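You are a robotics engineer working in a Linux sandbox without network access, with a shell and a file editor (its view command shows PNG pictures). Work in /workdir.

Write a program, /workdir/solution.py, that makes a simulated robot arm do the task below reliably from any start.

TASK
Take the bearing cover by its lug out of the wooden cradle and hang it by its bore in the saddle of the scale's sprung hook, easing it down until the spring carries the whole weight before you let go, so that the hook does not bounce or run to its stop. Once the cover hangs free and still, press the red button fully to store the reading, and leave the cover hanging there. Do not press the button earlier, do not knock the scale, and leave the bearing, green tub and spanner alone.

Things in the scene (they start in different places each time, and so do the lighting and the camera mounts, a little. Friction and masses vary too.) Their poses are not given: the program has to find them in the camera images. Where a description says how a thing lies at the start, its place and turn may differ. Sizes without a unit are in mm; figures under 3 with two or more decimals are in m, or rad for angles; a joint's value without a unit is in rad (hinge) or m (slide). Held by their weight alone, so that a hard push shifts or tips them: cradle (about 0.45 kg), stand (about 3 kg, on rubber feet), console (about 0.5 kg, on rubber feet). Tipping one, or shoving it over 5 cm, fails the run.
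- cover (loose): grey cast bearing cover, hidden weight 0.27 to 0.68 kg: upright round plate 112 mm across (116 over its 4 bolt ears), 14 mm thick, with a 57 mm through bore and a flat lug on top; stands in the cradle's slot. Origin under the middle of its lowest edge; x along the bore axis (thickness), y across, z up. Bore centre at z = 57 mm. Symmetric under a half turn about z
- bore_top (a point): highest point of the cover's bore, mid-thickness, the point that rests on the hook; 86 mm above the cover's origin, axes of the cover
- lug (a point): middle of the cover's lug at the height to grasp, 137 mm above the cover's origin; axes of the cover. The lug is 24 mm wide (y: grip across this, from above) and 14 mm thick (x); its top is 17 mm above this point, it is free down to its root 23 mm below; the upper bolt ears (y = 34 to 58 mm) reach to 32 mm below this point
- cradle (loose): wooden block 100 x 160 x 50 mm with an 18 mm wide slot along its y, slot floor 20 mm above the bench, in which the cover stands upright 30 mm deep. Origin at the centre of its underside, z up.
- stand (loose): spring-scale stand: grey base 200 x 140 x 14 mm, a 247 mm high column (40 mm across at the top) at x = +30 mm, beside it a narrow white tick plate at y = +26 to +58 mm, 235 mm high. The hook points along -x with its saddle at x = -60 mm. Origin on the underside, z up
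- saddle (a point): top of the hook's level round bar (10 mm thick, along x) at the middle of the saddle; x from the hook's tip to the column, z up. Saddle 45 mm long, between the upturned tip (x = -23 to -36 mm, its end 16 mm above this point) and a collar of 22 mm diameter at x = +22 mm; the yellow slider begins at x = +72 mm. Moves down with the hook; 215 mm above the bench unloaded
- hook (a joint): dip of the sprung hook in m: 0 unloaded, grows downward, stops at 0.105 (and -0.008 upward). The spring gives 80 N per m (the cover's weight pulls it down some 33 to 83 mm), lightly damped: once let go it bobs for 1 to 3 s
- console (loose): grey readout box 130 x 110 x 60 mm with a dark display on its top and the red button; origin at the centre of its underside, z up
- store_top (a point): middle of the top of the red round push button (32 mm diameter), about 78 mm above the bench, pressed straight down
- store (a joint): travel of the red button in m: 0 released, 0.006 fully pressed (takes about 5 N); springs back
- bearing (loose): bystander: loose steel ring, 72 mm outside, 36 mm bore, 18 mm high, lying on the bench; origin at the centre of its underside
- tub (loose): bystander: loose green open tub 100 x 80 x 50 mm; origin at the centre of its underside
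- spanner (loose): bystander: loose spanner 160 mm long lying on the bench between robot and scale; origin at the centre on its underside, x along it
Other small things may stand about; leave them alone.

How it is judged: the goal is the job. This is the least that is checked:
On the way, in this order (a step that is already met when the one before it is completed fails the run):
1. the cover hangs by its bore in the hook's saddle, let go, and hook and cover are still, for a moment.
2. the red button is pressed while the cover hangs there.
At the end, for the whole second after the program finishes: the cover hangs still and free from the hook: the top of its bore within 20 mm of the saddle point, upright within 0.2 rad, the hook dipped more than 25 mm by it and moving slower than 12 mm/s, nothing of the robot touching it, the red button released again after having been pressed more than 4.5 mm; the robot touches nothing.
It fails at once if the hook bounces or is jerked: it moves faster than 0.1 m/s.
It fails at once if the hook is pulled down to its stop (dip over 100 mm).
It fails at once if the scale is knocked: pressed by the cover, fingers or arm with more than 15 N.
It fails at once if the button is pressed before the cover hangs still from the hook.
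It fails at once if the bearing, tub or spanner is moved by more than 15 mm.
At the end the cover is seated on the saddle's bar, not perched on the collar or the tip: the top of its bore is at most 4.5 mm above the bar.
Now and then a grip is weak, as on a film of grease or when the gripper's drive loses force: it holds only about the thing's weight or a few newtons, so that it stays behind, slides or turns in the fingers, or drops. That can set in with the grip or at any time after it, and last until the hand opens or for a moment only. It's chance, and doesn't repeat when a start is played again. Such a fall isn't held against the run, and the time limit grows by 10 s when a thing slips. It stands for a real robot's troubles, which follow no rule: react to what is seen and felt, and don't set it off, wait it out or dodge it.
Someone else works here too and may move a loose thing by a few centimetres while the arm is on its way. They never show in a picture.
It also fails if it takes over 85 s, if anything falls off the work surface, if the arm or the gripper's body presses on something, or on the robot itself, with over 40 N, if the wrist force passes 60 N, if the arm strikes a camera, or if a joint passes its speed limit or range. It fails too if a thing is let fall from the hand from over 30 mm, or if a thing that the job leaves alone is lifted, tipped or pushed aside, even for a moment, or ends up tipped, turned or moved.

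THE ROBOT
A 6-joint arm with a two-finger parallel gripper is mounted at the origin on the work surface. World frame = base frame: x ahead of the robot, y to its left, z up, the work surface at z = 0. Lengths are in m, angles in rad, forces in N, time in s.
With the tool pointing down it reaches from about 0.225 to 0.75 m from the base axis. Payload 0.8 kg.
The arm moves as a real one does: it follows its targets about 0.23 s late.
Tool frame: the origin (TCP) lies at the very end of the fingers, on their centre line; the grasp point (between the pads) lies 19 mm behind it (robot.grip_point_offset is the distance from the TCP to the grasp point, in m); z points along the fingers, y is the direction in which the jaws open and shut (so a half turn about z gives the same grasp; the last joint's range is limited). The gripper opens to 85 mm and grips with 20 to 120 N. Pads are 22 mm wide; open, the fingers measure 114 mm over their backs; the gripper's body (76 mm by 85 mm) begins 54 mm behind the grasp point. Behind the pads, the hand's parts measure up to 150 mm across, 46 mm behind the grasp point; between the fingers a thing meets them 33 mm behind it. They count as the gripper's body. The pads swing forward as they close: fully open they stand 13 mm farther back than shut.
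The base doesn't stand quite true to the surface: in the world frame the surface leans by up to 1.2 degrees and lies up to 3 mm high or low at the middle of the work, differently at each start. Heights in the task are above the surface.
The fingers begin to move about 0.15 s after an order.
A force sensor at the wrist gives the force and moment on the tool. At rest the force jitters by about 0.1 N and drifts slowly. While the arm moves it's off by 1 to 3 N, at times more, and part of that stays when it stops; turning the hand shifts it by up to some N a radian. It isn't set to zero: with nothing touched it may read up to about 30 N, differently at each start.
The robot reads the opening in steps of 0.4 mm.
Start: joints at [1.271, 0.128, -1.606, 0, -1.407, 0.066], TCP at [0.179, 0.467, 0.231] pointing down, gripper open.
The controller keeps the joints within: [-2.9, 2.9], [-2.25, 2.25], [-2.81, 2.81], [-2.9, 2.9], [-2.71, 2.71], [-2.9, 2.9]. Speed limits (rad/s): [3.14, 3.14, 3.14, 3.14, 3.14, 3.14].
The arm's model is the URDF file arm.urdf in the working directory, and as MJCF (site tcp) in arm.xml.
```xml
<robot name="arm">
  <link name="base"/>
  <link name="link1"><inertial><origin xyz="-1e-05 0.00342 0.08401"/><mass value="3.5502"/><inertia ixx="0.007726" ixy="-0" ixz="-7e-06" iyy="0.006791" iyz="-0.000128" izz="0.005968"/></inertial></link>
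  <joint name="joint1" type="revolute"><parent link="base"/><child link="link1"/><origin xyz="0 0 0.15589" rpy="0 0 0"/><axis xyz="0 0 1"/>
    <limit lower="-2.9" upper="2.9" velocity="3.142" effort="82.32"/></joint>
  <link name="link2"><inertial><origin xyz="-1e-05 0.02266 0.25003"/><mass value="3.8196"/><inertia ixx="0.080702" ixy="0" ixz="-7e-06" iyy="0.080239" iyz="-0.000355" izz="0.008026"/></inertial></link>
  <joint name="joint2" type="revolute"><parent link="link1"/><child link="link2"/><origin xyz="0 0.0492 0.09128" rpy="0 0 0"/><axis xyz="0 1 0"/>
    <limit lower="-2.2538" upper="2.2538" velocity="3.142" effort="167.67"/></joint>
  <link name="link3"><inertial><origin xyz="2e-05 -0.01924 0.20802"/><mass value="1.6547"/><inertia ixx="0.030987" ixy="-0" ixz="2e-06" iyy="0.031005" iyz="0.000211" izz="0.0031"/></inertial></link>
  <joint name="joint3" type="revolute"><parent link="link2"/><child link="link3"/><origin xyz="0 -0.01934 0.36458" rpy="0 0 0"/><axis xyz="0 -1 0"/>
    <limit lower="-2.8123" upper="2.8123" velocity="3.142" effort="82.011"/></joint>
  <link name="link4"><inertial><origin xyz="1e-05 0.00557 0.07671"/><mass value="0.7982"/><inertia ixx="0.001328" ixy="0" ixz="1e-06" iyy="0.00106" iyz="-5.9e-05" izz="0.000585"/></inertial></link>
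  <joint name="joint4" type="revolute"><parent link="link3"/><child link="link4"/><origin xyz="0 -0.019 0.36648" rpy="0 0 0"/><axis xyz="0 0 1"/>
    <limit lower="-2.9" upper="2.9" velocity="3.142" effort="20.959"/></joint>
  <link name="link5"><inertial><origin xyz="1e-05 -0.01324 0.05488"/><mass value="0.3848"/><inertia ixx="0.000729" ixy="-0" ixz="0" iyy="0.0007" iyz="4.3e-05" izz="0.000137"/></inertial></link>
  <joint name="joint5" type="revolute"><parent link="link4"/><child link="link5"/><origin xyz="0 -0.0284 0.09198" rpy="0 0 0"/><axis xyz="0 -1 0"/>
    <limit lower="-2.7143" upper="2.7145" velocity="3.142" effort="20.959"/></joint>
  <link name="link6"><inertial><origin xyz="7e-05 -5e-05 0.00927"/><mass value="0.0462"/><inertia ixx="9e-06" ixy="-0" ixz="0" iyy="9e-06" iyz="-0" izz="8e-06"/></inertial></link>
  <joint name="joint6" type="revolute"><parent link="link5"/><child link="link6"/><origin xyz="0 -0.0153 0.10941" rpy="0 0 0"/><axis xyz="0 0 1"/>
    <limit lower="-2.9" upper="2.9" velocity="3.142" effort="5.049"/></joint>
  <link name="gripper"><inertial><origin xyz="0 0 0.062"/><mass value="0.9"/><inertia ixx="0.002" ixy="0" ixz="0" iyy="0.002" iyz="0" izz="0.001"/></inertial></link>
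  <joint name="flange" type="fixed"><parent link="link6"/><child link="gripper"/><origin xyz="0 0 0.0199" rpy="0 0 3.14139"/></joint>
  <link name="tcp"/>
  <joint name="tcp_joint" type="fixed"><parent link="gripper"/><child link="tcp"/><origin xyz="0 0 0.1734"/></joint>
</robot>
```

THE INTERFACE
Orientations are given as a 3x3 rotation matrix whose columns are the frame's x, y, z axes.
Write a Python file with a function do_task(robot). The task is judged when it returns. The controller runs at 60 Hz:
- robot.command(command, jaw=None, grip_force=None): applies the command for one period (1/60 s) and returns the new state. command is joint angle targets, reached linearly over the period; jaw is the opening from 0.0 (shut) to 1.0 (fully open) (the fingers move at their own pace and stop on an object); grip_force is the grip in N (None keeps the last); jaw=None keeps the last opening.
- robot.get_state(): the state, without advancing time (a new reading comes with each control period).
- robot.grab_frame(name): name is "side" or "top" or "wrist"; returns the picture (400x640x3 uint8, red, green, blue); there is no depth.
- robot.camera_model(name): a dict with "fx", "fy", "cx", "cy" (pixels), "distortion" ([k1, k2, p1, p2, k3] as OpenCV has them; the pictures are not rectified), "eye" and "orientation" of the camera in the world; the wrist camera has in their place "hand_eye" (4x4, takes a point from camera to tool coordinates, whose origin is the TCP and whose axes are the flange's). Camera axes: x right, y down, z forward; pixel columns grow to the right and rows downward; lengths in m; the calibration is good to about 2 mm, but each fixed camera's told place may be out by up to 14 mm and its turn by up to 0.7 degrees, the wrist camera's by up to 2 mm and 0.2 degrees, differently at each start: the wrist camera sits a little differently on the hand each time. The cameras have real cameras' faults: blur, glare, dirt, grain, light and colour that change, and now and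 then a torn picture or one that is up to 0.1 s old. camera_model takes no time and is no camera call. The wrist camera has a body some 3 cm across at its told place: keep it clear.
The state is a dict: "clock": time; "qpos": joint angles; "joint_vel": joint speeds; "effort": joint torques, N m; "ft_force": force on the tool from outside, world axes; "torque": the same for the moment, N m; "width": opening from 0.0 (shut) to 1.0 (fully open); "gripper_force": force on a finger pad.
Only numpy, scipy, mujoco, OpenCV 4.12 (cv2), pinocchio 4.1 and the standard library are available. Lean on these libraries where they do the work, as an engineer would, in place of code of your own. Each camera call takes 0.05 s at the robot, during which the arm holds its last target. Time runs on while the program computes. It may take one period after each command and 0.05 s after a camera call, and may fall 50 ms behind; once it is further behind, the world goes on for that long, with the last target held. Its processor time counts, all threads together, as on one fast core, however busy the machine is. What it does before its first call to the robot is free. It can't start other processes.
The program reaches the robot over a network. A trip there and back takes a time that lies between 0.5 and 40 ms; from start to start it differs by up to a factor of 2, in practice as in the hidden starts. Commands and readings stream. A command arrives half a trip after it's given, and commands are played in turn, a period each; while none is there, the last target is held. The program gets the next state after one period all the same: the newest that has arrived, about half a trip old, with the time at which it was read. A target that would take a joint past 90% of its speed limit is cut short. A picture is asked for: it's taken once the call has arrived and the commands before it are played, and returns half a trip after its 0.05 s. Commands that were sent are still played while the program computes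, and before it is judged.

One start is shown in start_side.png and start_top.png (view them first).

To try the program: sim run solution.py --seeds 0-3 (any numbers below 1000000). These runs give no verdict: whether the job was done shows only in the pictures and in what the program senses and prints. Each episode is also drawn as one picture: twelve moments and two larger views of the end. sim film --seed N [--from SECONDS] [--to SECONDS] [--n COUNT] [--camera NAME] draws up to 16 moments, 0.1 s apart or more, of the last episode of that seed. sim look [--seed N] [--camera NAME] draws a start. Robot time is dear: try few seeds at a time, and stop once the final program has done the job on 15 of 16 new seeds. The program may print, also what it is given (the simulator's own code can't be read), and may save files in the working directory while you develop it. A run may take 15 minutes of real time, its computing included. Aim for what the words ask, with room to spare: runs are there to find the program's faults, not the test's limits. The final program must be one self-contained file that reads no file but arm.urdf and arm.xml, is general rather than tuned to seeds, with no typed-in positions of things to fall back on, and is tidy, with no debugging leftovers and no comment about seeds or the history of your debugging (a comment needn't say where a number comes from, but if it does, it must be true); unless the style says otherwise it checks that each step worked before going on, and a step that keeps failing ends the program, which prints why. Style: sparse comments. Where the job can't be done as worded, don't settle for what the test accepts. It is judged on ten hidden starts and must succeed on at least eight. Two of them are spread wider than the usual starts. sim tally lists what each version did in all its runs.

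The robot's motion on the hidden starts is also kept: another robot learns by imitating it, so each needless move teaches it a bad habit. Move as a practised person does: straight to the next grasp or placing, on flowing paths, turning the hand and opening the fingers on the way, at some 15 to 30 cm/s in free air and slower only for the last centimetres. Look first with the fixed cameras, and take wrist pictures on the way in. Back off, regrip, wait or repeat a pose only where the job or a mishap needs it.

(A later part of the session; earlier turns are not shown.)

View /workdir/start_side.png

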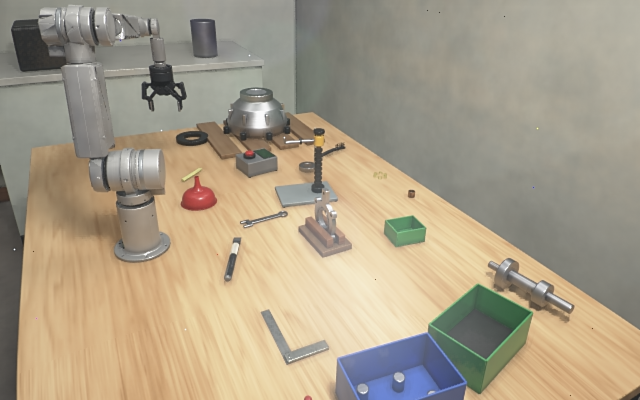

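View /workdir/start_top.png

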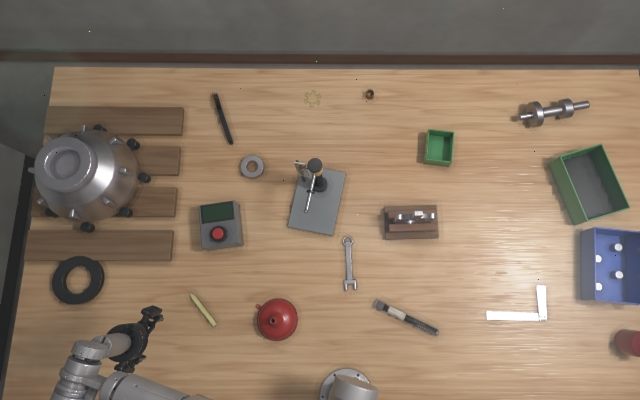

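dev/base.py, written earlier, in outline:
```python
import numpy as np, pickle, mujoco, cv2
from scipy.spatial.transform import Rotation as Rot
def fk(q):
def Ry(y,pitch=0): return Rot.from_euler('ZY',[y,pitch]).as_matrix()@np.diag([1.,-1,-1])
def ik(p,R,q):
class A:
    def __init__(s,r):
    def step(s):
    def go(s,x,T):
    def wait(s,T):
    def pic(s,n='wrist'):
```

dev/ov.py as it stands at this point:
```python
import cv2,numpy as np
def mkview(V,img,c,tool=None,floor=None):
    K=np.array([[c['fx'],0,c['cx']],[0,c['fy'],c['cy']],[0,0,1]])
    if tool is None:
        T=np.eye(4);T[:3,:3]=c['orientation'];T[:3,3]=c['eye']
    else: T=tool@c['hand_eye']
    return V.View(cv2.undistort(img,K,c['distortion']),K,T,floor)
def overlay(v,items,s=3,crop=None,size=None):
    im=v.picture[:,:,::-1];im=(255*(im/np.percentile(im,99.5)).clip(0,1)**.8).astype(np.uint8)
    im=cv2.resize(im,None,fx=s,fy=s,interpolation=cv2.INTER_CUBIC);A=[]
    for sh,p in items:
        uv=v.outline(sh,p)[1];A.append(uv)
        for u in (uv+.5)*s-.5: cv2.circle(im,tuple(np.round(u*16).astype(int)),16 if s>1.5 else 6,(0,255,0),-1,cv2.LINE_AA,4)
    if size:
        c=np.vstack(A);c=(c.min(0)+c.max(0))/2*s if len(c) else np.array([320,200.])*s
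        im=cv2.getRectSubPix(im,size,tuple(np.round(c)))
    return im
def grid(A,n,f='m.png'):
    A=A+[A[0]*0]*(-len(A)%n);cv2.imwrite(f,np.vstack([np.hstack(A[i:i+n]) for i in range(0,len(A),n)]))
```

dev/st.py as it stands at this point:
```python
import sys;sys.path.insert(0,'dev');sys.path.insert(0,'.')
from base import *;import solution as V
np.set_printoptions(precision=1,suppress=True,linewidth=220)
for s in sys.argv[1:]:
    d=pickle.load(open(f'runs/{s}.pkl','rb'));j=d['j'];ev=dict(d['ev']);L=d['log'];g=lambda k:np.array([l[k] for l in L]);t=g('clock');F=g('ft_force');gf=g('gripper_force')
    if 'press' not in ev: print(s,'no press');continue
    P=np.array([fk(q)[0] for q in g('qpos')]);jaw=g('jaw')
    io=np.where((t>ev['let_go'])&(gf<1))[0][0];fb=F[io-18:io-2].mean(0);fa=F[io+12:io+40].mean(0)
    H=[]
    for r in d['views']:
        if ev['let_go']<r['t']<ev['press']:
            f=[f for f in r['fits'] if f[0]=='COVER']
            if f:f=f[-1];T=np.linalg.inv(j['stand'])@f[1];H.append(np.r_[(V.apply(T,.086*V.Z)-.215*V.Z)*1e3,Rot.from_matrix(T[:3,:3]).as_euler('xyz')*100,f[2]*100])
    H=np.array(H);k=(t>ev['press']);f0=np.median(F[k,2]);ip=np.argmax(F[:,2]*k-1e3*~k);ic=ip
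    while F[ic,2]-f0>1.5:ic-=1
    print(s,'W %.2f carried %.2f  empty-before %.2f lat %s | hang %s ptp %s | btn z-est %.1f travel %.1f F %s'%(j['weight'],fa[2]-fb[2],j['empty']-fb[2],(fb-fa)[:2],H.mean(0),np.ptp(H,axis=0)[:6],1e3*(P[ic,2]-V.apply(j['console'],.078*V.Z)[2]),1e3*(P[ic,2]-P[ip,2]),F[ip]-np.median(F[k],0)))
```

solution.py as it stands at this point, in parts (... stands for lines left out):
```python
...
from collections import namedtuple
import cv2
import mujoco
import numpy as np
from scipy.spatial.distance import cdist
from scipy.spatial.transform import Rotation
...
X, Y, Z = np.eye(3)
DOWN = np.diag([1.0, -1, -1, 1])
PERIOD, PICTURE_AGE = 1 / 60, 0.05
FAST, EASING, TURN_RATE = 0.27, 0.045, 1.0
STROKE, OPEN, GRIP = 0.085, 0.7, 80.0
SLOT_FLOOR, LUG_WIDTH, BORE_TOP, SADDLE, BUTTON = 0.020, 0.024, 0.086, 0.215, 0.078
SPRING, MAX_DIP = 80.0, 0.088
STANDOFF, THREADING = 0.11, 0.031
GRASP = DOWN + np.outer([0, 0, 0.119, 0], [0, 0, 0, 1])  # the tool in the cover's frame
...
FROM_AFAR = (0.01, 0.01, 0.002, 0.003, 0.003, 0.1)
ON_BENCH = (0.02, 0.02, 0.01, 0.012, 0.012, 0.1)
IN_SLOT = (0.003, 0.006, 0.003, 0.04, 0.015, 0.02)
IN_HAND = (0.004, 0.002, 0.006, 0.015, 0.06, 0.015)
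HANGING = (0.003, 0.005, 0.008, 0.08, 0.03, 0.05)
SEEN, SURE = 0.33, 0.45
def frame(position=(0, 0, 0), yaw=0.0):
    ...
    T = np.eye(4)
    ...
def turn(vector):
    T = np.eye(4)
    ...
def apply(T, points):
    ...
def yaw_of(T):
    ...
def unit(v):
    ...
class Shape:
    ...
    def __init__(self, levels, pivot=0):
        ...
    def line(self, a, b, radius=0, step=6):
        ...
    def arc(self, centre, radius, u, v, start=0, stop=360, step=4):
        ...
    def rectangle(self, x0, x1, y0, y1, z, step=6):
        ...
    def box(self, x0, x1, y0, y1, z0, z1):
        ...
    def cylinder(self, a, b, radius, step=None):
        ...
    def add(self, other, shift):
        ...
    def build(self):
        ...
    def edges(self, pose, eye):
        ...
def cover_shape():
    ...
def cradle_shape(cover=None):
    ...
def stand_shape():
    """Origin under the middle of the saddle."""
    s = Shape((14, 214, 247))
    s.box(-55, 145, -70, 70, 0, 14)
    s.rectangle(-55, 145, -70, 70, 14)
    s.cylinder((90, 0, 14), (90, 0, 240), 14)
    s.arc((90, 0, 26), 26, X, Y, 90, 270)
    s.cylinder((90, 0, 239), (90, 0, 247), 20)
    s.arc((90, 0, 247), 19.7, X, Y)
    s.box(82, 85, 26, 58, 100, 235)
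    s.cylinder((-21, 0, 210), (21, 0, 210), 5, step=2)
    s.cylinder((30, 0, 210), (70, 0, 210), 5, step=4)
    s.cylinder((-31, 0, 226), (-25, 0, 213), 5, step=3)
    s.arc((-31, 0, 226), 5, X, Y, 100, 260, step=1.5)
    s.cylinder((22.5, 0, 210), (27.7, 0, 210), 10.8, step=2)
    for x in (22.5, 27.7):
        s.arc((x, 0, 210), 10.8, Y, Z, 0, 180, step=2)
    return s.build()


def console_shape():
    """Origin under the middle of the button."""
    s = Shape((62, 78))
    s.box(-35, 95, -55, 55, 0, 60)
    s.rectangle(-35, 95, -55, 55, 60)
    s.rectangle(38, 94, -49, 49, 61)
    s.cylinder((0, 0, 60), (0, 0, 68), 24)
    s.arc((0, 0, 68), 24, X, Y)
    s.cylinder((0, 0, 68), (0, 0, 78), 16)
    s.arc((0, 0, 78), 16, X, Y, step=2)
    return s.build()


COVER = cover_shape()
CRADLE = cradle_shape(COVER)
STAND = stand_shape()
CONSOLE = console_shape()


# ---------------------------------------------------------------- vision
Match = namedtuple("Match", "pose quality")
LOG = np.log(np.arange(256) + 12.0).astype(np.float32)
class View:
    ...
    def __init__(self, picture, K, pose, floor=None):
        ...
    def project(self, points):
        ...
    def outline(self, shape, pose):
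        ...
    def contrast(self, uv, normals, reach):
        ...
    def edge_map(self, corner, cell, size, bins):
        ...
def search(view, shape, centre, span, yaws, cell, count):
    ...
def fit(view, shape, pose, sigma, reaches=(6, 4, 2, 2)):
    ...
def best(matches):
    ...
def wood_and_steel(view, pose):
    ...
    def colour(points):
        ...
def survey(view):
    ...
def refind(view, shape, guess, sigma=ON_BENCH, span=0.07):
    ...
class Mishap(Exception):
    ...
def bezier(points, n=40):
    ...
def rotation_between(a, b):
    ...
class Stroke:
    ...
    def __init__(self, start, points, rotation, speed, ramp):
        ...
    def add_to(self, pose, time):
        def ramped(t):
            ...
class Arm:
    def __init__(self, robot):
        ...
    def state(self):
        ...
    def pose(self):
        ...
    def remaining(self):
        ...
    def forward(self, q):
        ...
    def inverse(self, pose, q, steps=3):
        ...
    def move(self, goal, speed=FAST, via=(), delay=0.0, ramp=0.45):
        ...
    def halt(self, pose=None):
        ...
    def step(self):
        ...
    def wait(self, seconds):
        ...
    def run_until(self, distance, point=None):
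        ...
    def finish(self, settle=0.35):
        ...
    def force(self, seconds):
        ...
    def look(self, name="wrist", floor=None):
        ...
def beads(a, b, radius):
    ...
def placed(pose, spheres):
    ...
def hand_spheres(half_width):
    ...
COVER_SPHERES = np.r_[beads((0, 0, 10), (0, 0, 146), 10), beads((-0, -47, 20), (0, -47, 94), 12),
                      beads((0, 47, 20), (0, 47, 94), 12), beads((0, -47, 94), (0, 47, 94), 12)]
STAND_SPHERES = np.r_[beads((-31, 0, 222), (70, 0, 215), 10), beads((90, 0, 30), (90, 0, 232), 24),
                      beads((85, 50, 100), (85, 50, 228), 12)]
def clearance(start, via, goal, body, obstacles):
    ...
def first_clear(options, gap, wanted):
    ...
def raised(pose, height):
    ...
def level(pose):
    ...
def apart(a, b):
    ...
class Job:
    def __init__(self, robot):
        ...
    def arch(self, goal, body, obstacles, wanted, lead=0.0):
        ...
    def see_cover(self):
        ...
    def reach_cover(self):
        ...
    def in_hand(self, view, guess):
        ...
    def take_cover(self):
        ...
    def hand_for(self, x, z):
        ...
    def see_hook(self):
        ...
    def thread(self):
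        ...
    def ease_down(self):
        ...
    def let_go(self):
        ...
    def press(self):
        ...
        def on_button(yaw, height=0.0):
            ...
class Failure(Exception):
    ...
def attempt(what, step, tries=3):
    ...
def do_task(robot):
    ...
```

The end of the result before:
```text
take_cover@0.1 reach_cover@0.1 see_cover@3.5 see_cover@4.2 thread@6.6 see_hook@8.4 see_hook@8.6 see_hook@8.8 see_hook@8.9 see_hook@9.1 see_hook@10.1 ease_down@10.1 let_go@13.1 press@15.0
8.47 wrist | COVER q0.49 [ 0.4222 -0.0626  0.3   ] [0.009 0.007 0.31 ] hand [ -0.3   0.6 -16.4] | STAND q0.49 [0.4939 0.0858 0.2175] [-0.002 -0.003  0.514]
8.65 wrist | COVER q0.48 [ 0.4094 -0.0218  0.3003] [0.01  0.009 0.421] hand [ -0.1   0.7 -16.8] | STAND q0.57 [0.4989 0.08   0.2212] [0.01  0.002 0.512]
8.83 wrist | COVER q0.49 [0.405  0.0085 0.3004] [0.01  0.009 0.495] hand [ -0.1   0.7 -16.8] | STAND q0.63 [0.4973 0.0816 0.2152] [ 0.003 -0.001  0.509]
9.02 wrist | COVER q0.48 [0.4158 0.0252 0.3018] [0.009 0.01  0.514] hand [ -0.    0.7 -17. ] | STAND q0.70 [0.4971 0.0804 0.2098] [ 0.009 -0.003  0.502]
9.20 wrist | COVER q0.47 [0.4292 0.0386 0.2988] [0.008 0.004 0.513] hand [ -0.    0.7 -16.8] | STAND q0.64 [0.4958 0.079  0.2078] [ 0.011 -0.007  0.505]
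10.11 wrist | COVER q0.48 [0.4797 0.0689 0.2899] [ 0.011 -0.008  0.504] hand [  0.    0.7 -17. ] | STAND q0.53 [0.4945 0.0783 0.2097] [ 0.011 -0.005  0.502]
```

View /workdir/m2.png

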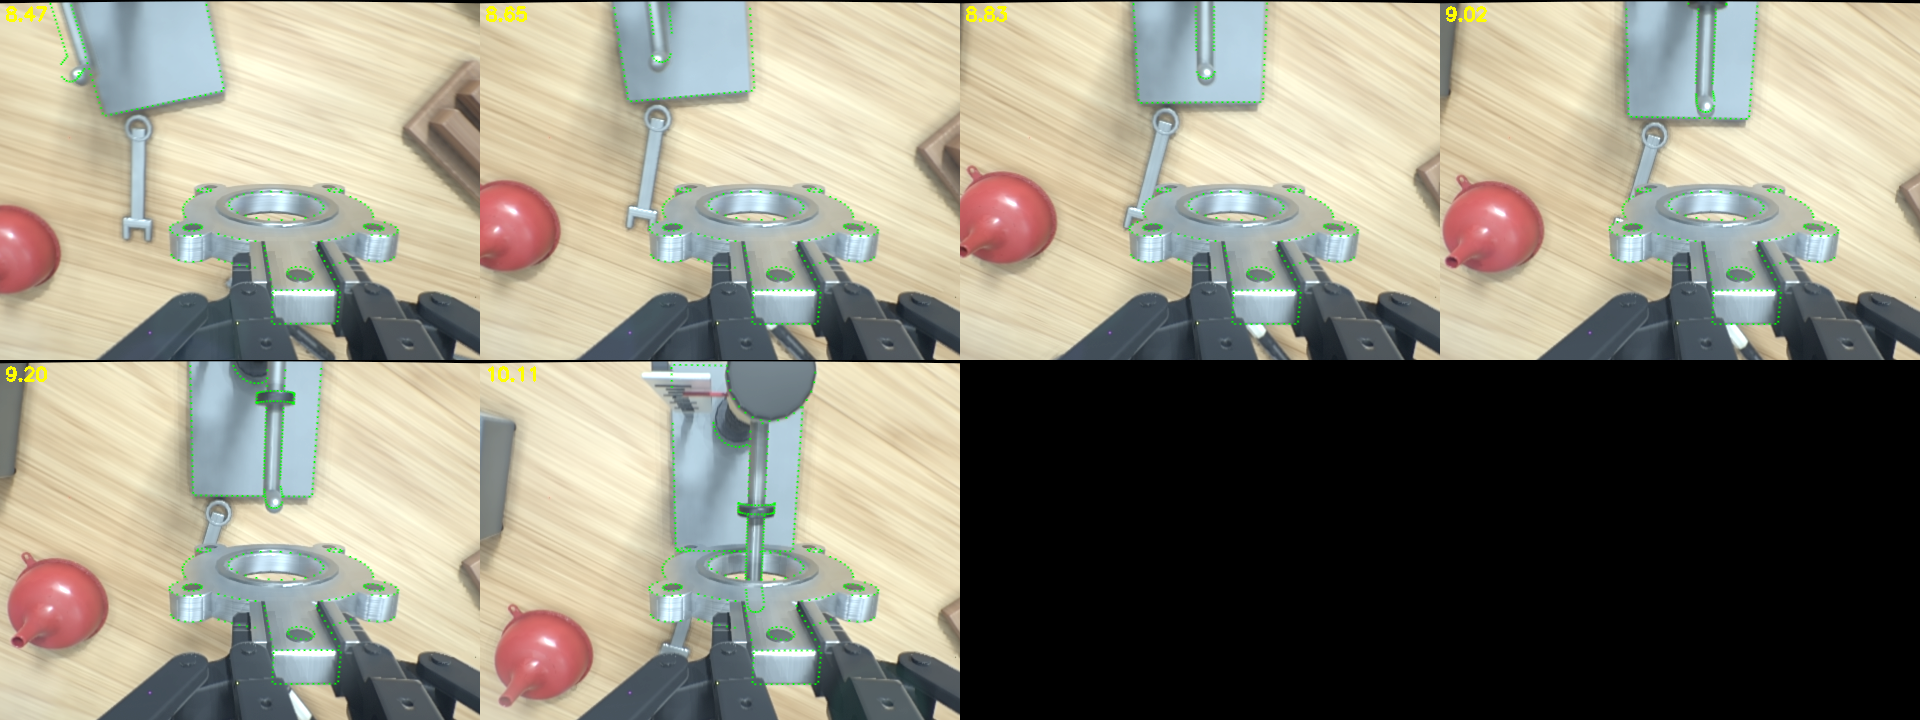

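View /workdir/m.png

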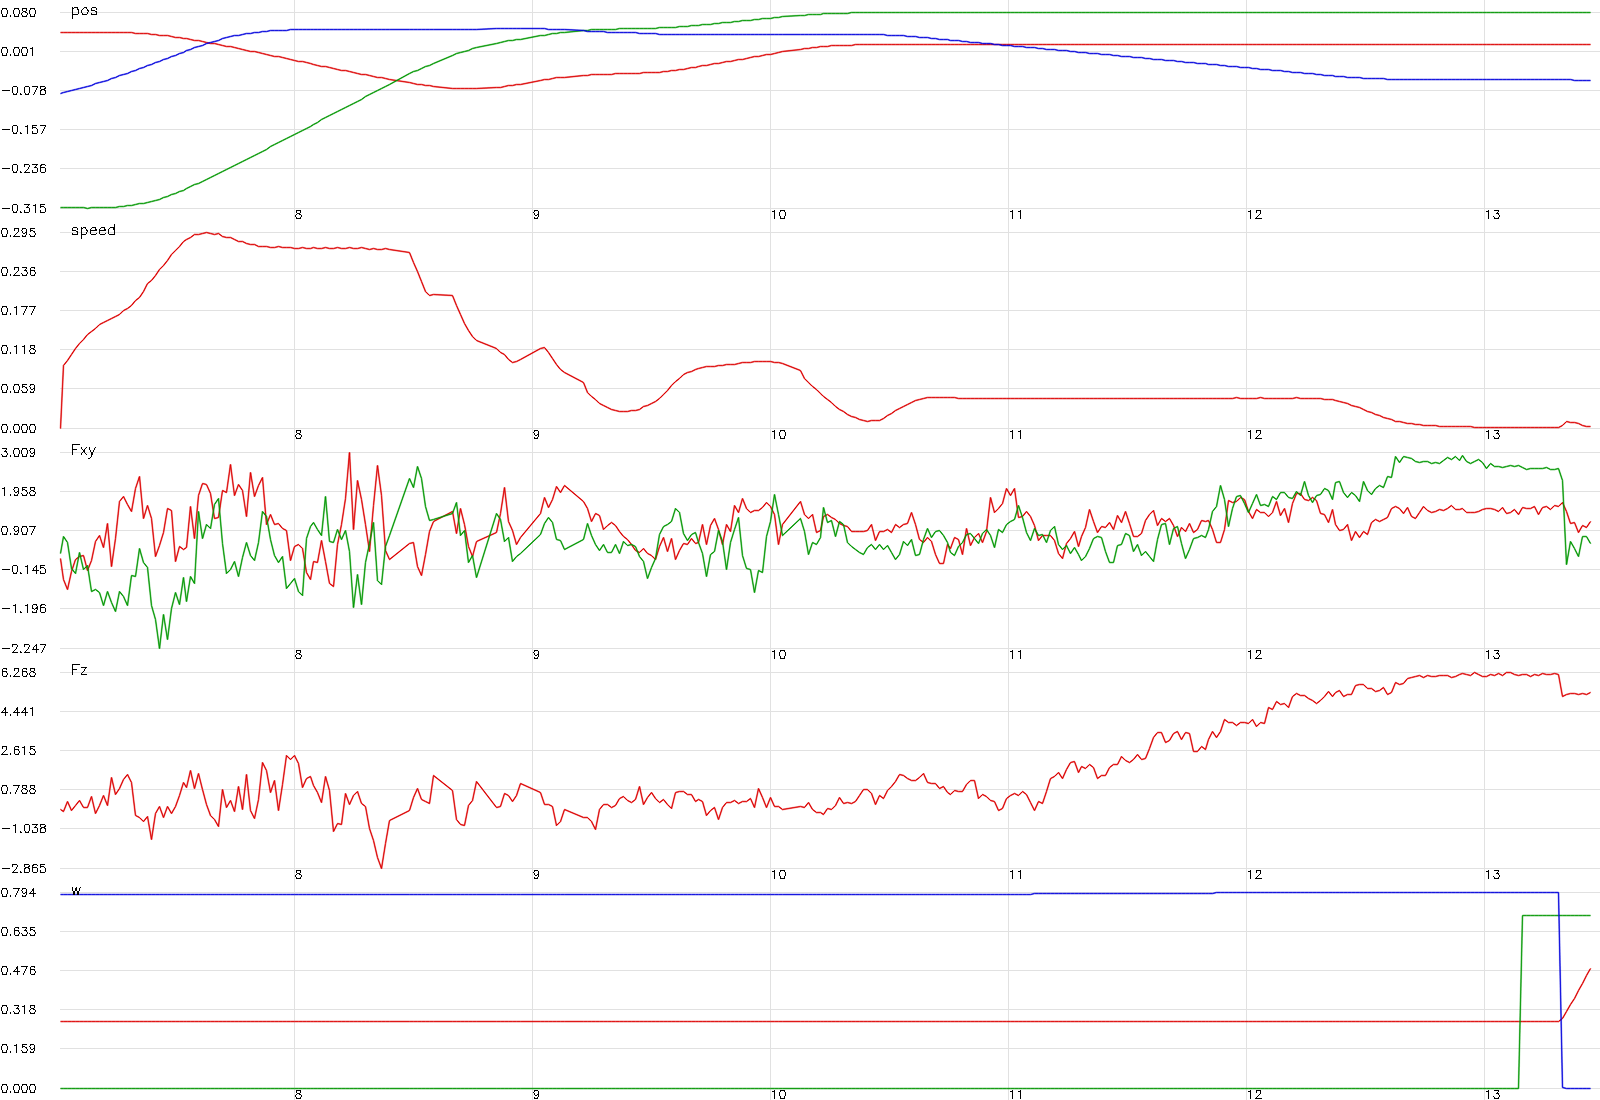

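```bash
cd /workdir; python - <<'E'
s=open('solution.py').read()
a=s.index('def fit(');b=s.index('def best(')
s=s[:a]+'''def fit(view, shape, pose, sigma, reaches=(9, 3)):
    """Refine a pose on the picture's edges; sigma is the prior on its shift and turn, in its own axes."""
    total = np.zeros(6)
    prior = np.diag(1 / np.square(sigma))
    for reach in reaches:
        points, uv, normals = view.outline(shape, pose)
        if len(points) < 25:
            return Match(pose, 0.0)
        rows, offsets = np.arange(len(uv)), np.arange(-reach, reach + 1)
        strength = view.contrast(uv, normals, reach + 1)
        left, middle, right = strength[:, :-2], strength[:, 1:-1], strength[:, 2:]
        merit = ((middle >= left) & (middle > right)) * middle ** 2 / (middle ** 2 + 0.14 ** 2)
        place = offsets + np.clip(0.5 * (left - right) / np.minimum(left - 2 * middle + right, -1e-6), -0.5, 0.5)
        nearest = (merit[:, None] / (1 + (place[:, None] - offsets[:, None]) ** 2 / 2)).argmax(2)
        merit, place = (np.take_along_axis(a, nearest, 1) for a in (merit, place))

        axes = pose[:3, :3].T
        moves = np.concatenate([np.broadcast_to(axes[:, None], (3, len(uv), 3)),
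                                np.cross(axes[:, None], points - apply(pose, shape.pivot))])
        J = ((view.project(points + 1e-5 * moves) - uv) * normals).sum(2).T / 1e-5
        JJ = (J[:, :, None] * J[:, None]).reshape(-1, 36)
        spread = np.linalg.cholesky(np.linalg.inv(J.T @ J / len(J) / (0.22 * reach) ** 2 + 2 * prior))
        steps = SCATTER[:5 * reach] @ spread.T
        for tolerance in (2.0, 1.5, 1.2, 1.0, 1.0):
            shift = steps @ J.T
            k = np.clip(np.rint(shift).astype(int) + reach, 0, 2 * reach)
            miss = place[rows, k]
            weight = merit[rows, k] / (1 + ((miss - shift) / (1.5 * tolerance)) ** 2) ** 2 * TRUST
            steps = np.linalg.solve((weight @ JJ).reshape(-1, 6, 6) + prior,
                                    ((weight * miss) @ J - prior @ total)[..., None])[..., 0]
        agreement = merit[rows, k] * np.exp(-0.5 * ((miss - steps @ J.T) / 0.9) ** 2)
        winner = (agreement.sum(1) * TRUST - 0.5 * (((total + steps) / sigma) ** 2).sum(1)).argmax()
        step = steps[winner]
        total += step
        pose = pose @ frame(shape.pivot + step[:3]) @ turn(step[3:]) @ frame(-shape.pivot)
    return Match(pose, float(agreement[winner].mean()))


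'''+s[b:]
s=s.replace('LOG = ','TRUST = 0.2  # neighbouring edge points err together\nSCATTER = np.r_[np.zeros((1, 6)), np.random.default_rng(0).normal(size=(63, 6))]\nLOG = ',1)
open('solution.py','w').write(s)
E
cat > dev/truth.py <<'E'
import sys,time;sys.path.insert(0,'dev');sys.path.insert(0,'.')
from base import *;import solution as V;from ov import *
np.set_printoptions(precision=1,suppress=True,linewidth=220)
def load(s):
    d=pickle.load(open(f'runs/{s}.pkl','rb'));j=d['j'];ev=dict(d['ev']);L=d['log'];g=lambda k:np.array([l[k] for l in L]);t=g('clock');F=g('ft_force');gf=g('gripper_force')
    d['evd']=ev
    if 'press' in ev:
        k=t>ev['press'];f0=np.median(F[k,2]);i=np.where(k&(F[:,2]-f0>7))[0][0];d['btn']=fk(L[i]['qpos'])[0][2]+.0062
        io=np.where((t>ev['let_go'])&(gf<1))[0][0];fb=F[io-18:io-2,2].mean();fa=F[io+12:io+40,2].mean();a,R=fk(L[io-3]['qpos'])
        d['saddle']=(a+R@V.apply(j['held'],.086*V.Z))[2]+(j['weight']-(fa-fb))/80;d['F']=np.array([F[:12,2].mean(),fa,f0,F[-3:,2].mean()])-j['empty']
    return d
def views(d,n):
    for r in d['views']:
        f=[f for f in r['fits'] if f[0]==n]
        if f and r['name']=='wrist':
            f=max(f,key=lambda f:f[2]);v=V.View(r['pic'],r['K'],r['pose'],f[3]);v.tool=r['tool'];v.r=r;yield v,f[1]
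E
cat > dev/c2.py <<'E'
from truth import *
A=[]
for s in(1,2,3,5,7,8,9):
    d=load(s);v,p=list(views(d,'CONSOLE'))[-1];print(s,d['btn'],d['saddle'],d['F'].round(2).tolist())
    b=V.apply(p,.078*V.Z);b=v.eye+(b-v.eye)*(d['btn']-v.eye[2])/(b[2]-v.eye[2]);p=V.frame(b-.078*V.Z,V.yaw_of(p))
    xx,yy=np.meshgrid(.11-np.arange(640)/4e3,.07-np.arange(560)/4e3,indexing='ij')
    im=cv2.remap(v.picture[:,:,::-1].copy(),v.project(V.apply(p,np.stack([xx,yy,0*xx+.06],-1))).astype(np.float32),None,cv2.INTER_CUBIC)
    for a in range(0,560,40):
        for b in range(0,640,40):cv2.circle(im,(a,b),1,(0,255,255),-1)
    A.append(im)
grid(A[:6],3)
E
python dev/c2.py
```

View /workdir/m.png

```text
1 0.0857871464970462 0.21911027565815894 [-0.25, -0.13, -0.15, -0.36]
2 0.0788555003039622 0.2186564251791689 [-0.42, -0.26, -0.1, -0.52]
3 0.08048306265753001 0.2352619004620375 [-0.05, -0.41, -0.16, -0.28]
5 0.08580093599850076 0.21329055113183518 [0.01, 0.05, 0.23, 0.08]
7 0.08813862701436735 0.2208166407572461 [-0.45, -0.2, -0.12, 0.24]
8 0.08332130279384899 0.21495295345188017 [0.05, -0.0, 0.5, 0.62]
9 0.07985132657025336 0.2228438212031613 [-0.0, -0.34, 0.05, -0.12]
```

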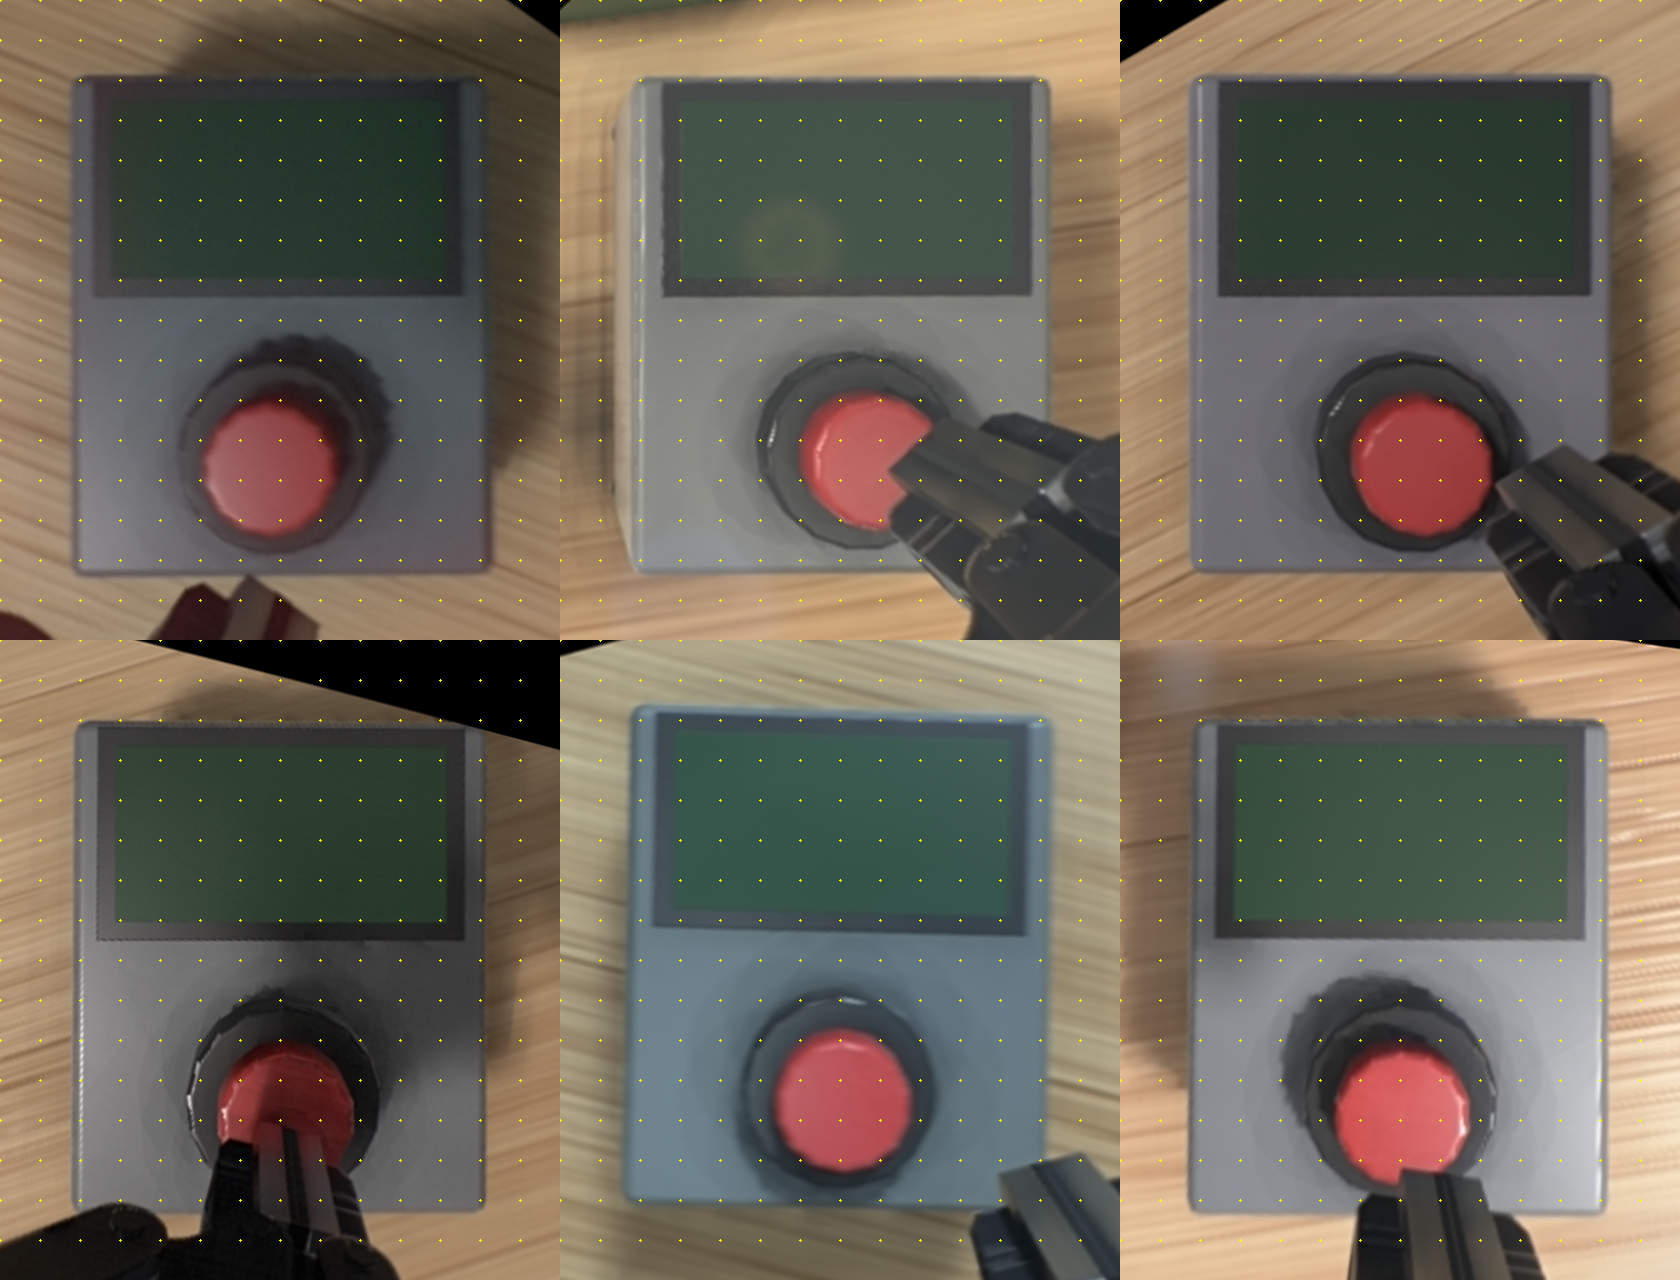

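```bash
cd /workdir; python - <<'E'
s=open('solution.py').read()
a=s.index('    s = Shape((62, 78))');b=s.index('COVER = cover')
s=s[:a]+'''    s = Shape((61, 78))
    s.box(-33, 91, -52, 52, 0, 60)
    s.rectangle(-33, 91, -52, 52, 60, step=9)
    s.rectangle(36, 89.5, -46.2, 46.2, 60.5, step=5)
    s.rectangle(40.3, 85.2, -42, 42, 60.5, step=9)
    s.cylinder((0, 0, 60), (0, 0, 66), 23)
    s.arc((0, 0, 66), 23, X, Y, step=6)
    s.cylinder((0, 0, 66), (0, 0, 78), 15.4)
    s.arc((0, 0, 78), 15.4, X, Y, step=2)
    return s.build()


'''+s[b:]
s=s.replace("s.rectangle(-55, 145, -70, 70, 14)","s.rectangle(-55, 145, -70, 70, 14, step=8)")
open('solution.py','w').write(s)
E
cat > dev/c3.py <<'E'
from truth import *
flat=lambda p:V.frame((*p[:2,3],0),V.yaw_of(p))
A=[]
for s in(1,2,3,5,7,8,9):
    d=load(s);print(s)
    for n,h,k,sig in(('CONSOLE',.078,'btn',(.02,.02,.008,.012,.012,.1)),('STAND',.215,'saddle',(.02,.02,.004,.012,.012,.1))):
        o='  '+n
        for v,p in views(d,n):
            t=time.process_time();m=V.refind(v,getattr(V,n),flat(p),sig);t=time.process_time()-t;b=V.apply(m.pose,h*V.Z)
            o+=' | %s z%+.1f %s q%.2f'%(b[:2]*1e3,1e3*(b[2]-d[k]),Rot.from_matrix(m.pose[:3,:3]).as_euler('xyz')[:2]*100,m.quality)
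            if n=='STAND':A.append(overlay(v,[(V.STAND,m.pose)],2)[:380,520:920])
        print(o,'%.0fms'%(t*1e3))
grid(A[-20:],5)
E
python dev/c3.py
```

View /workdir/m.png

```text
1
  CONSOLE | [361.8 321.7] z+0.2 [-0.6  0.2] q0.48 | [361.8 321.9] z-0.1 [-0.3  0.1] q0.45 19ms
  STAND | [463.3   7.4] z-6.0 [-0.2  0.5] q0.55 | [462.4   6.6] z-6.6 [ 0. -0.] q0.53 | [462.6   5.3] z-3.7 [-0.6  0.2] q0.48 | [462.5   5.3] z-3.7 [-0.3  0. ] q0.48 | [465.5   4.8] z-3.5 [-1.  1.] q0.64 21ms
2
  CONSOLE | [ 549.8 -243.1] z+7.6 [-0.4 -0.3] q0.47 | [ 549.9 -243.9] z-0.4 [-0.2 -0.4] q0.47 | [ 549.7 -244.5] z-1.5 [-0.6 -0.3] q0.48 23ms
  STAND | [569.6   6.4] z-3.9 [0.6 0.9] q0.50 | [570.8   8.4] z-6.5 [ 0.4 -0.9] q0.46 | [570.6   7.4] z-6.6 [ 0.9 -1.2] q0.48 | [570.2   7.6] z-6.2 [0.8 0.3] q0.50 22ms
3
  CONSOLE | [490.8 312.8] z+1.8 [ 0.1 -0.2] q0.56 | [491.2 312.1] z+3.5 [-0.   0.1] q0.59 | [490.8 313.7] z+1.6 [-0.1  0.1] q0.61 22ms
  STAND | [629.1  58.2] z-20.4 [0.4 0.2] q0.50 | [633.2  58.7] z-20.3 [1.  1.3] q0.60 | [633.4  57.7] z-22.6 [0.8 1.1] q0.63 | [639.   57.5] z-22.5 [1.  0.3] q0.47 20ms
5
  CONSOLE | [447.4 207.8] z+1.4 [-0.  0.] q0.51 | [443.4 213.2] z-7.5 [ 0.2 -0. ] q0.51 | [445.9 208.2] z-2.1 [0.4 0.4] q0.56 | [446.1 208.3] z-1.5 [0.4 0.1] q0.58 | [446.1 208. ] z-1.3 [0.8 0.2] q0.60 19ms
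  STAND | [595.5  -4.8] z-3.0 [1.4 0.7] q0.58 | [593.9  -7.8] z+3.0 [0.  0.8] q0.53 | [594.1  -7.4] z+2.9 [0.2 0.9] q0.53 | [595.  -9.] z+1.5 [ 0.2 -0.2] q0.64 22ms
7
  CONSOLE | [354.1 365.1] z+2.9 [ 0.6 -0.4] q0.52 | [353.7 365.5] z+0.0 [ 0.1 -0. ] q0.51 26ms
  STAND | [493.8  86.5] z-5.2 [-0.4 -0.2] q0.46 | [494.5  85.1] z-3.7 [ 0.3 -0.4] q0.53 | [497.3  81.6] z-8.0 [ 0.6 -0.1] q0.64 | [495.3  79.8] z-6.7 [ 0.5 -1.3] q0.69 | [494.2  79.1] z-5.5 [ 0.3 -1.5] q0.61 | [493.6  78.4] z-6.2 [0.7 0. ] q0.56 22ms
8
  CONSOLE | [ 494.4 -208.1] z+2.6 [0.3 0.2] q0.54 | [ 494.5 -208.3] z+2.1 [-0.2  0.1] q0.53 | [ 494.5 -208.6] z-0.4 [-0.3  0.1] q0.53 22ms
  STAND | [518.4 -27.2] z-4.2 [-0.8  0.2] q0.53 | [520.  -29.5] z+0.8 [0.6 1. ] q0.48 | [519.8 -22.5] z-3.7 [-0.8  0.8] q0.46 | [520.9 -22. ] z-3.3 [-0.8  0.7] q0.53 | [520.6 -21.6] z-4.1 [-0.8  0.5] q0.49 | [519.8 -21.2] z-2.6 [-0.9 -0. ] q0.52 | [519.6 -21.2] z-2.8 [-0.9  0.3] q0.55 | [521.7 -22.2] z-4.3 [-0.7 -0.2] q0.57 23ms
9
  CONSOLE | [550.7 323.4] z+0.9 [-0.2 -0.2] q0.49 | [550.9 323.7] z+1.8 [-0.1  0.2] q0.43 20ms
  STAND | [488.4 166.6] z-8.9 [-0.4  0.6] q0.43 | [483.8 167. ] z-6.4 [-0.2  0.6] q0.44 | [486.8 165.8] z-7.2 [-0.2  0.1] q0.54 | [489.2 165.5] z-5.1 [-0.   0.2] q0.58 20ms
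```

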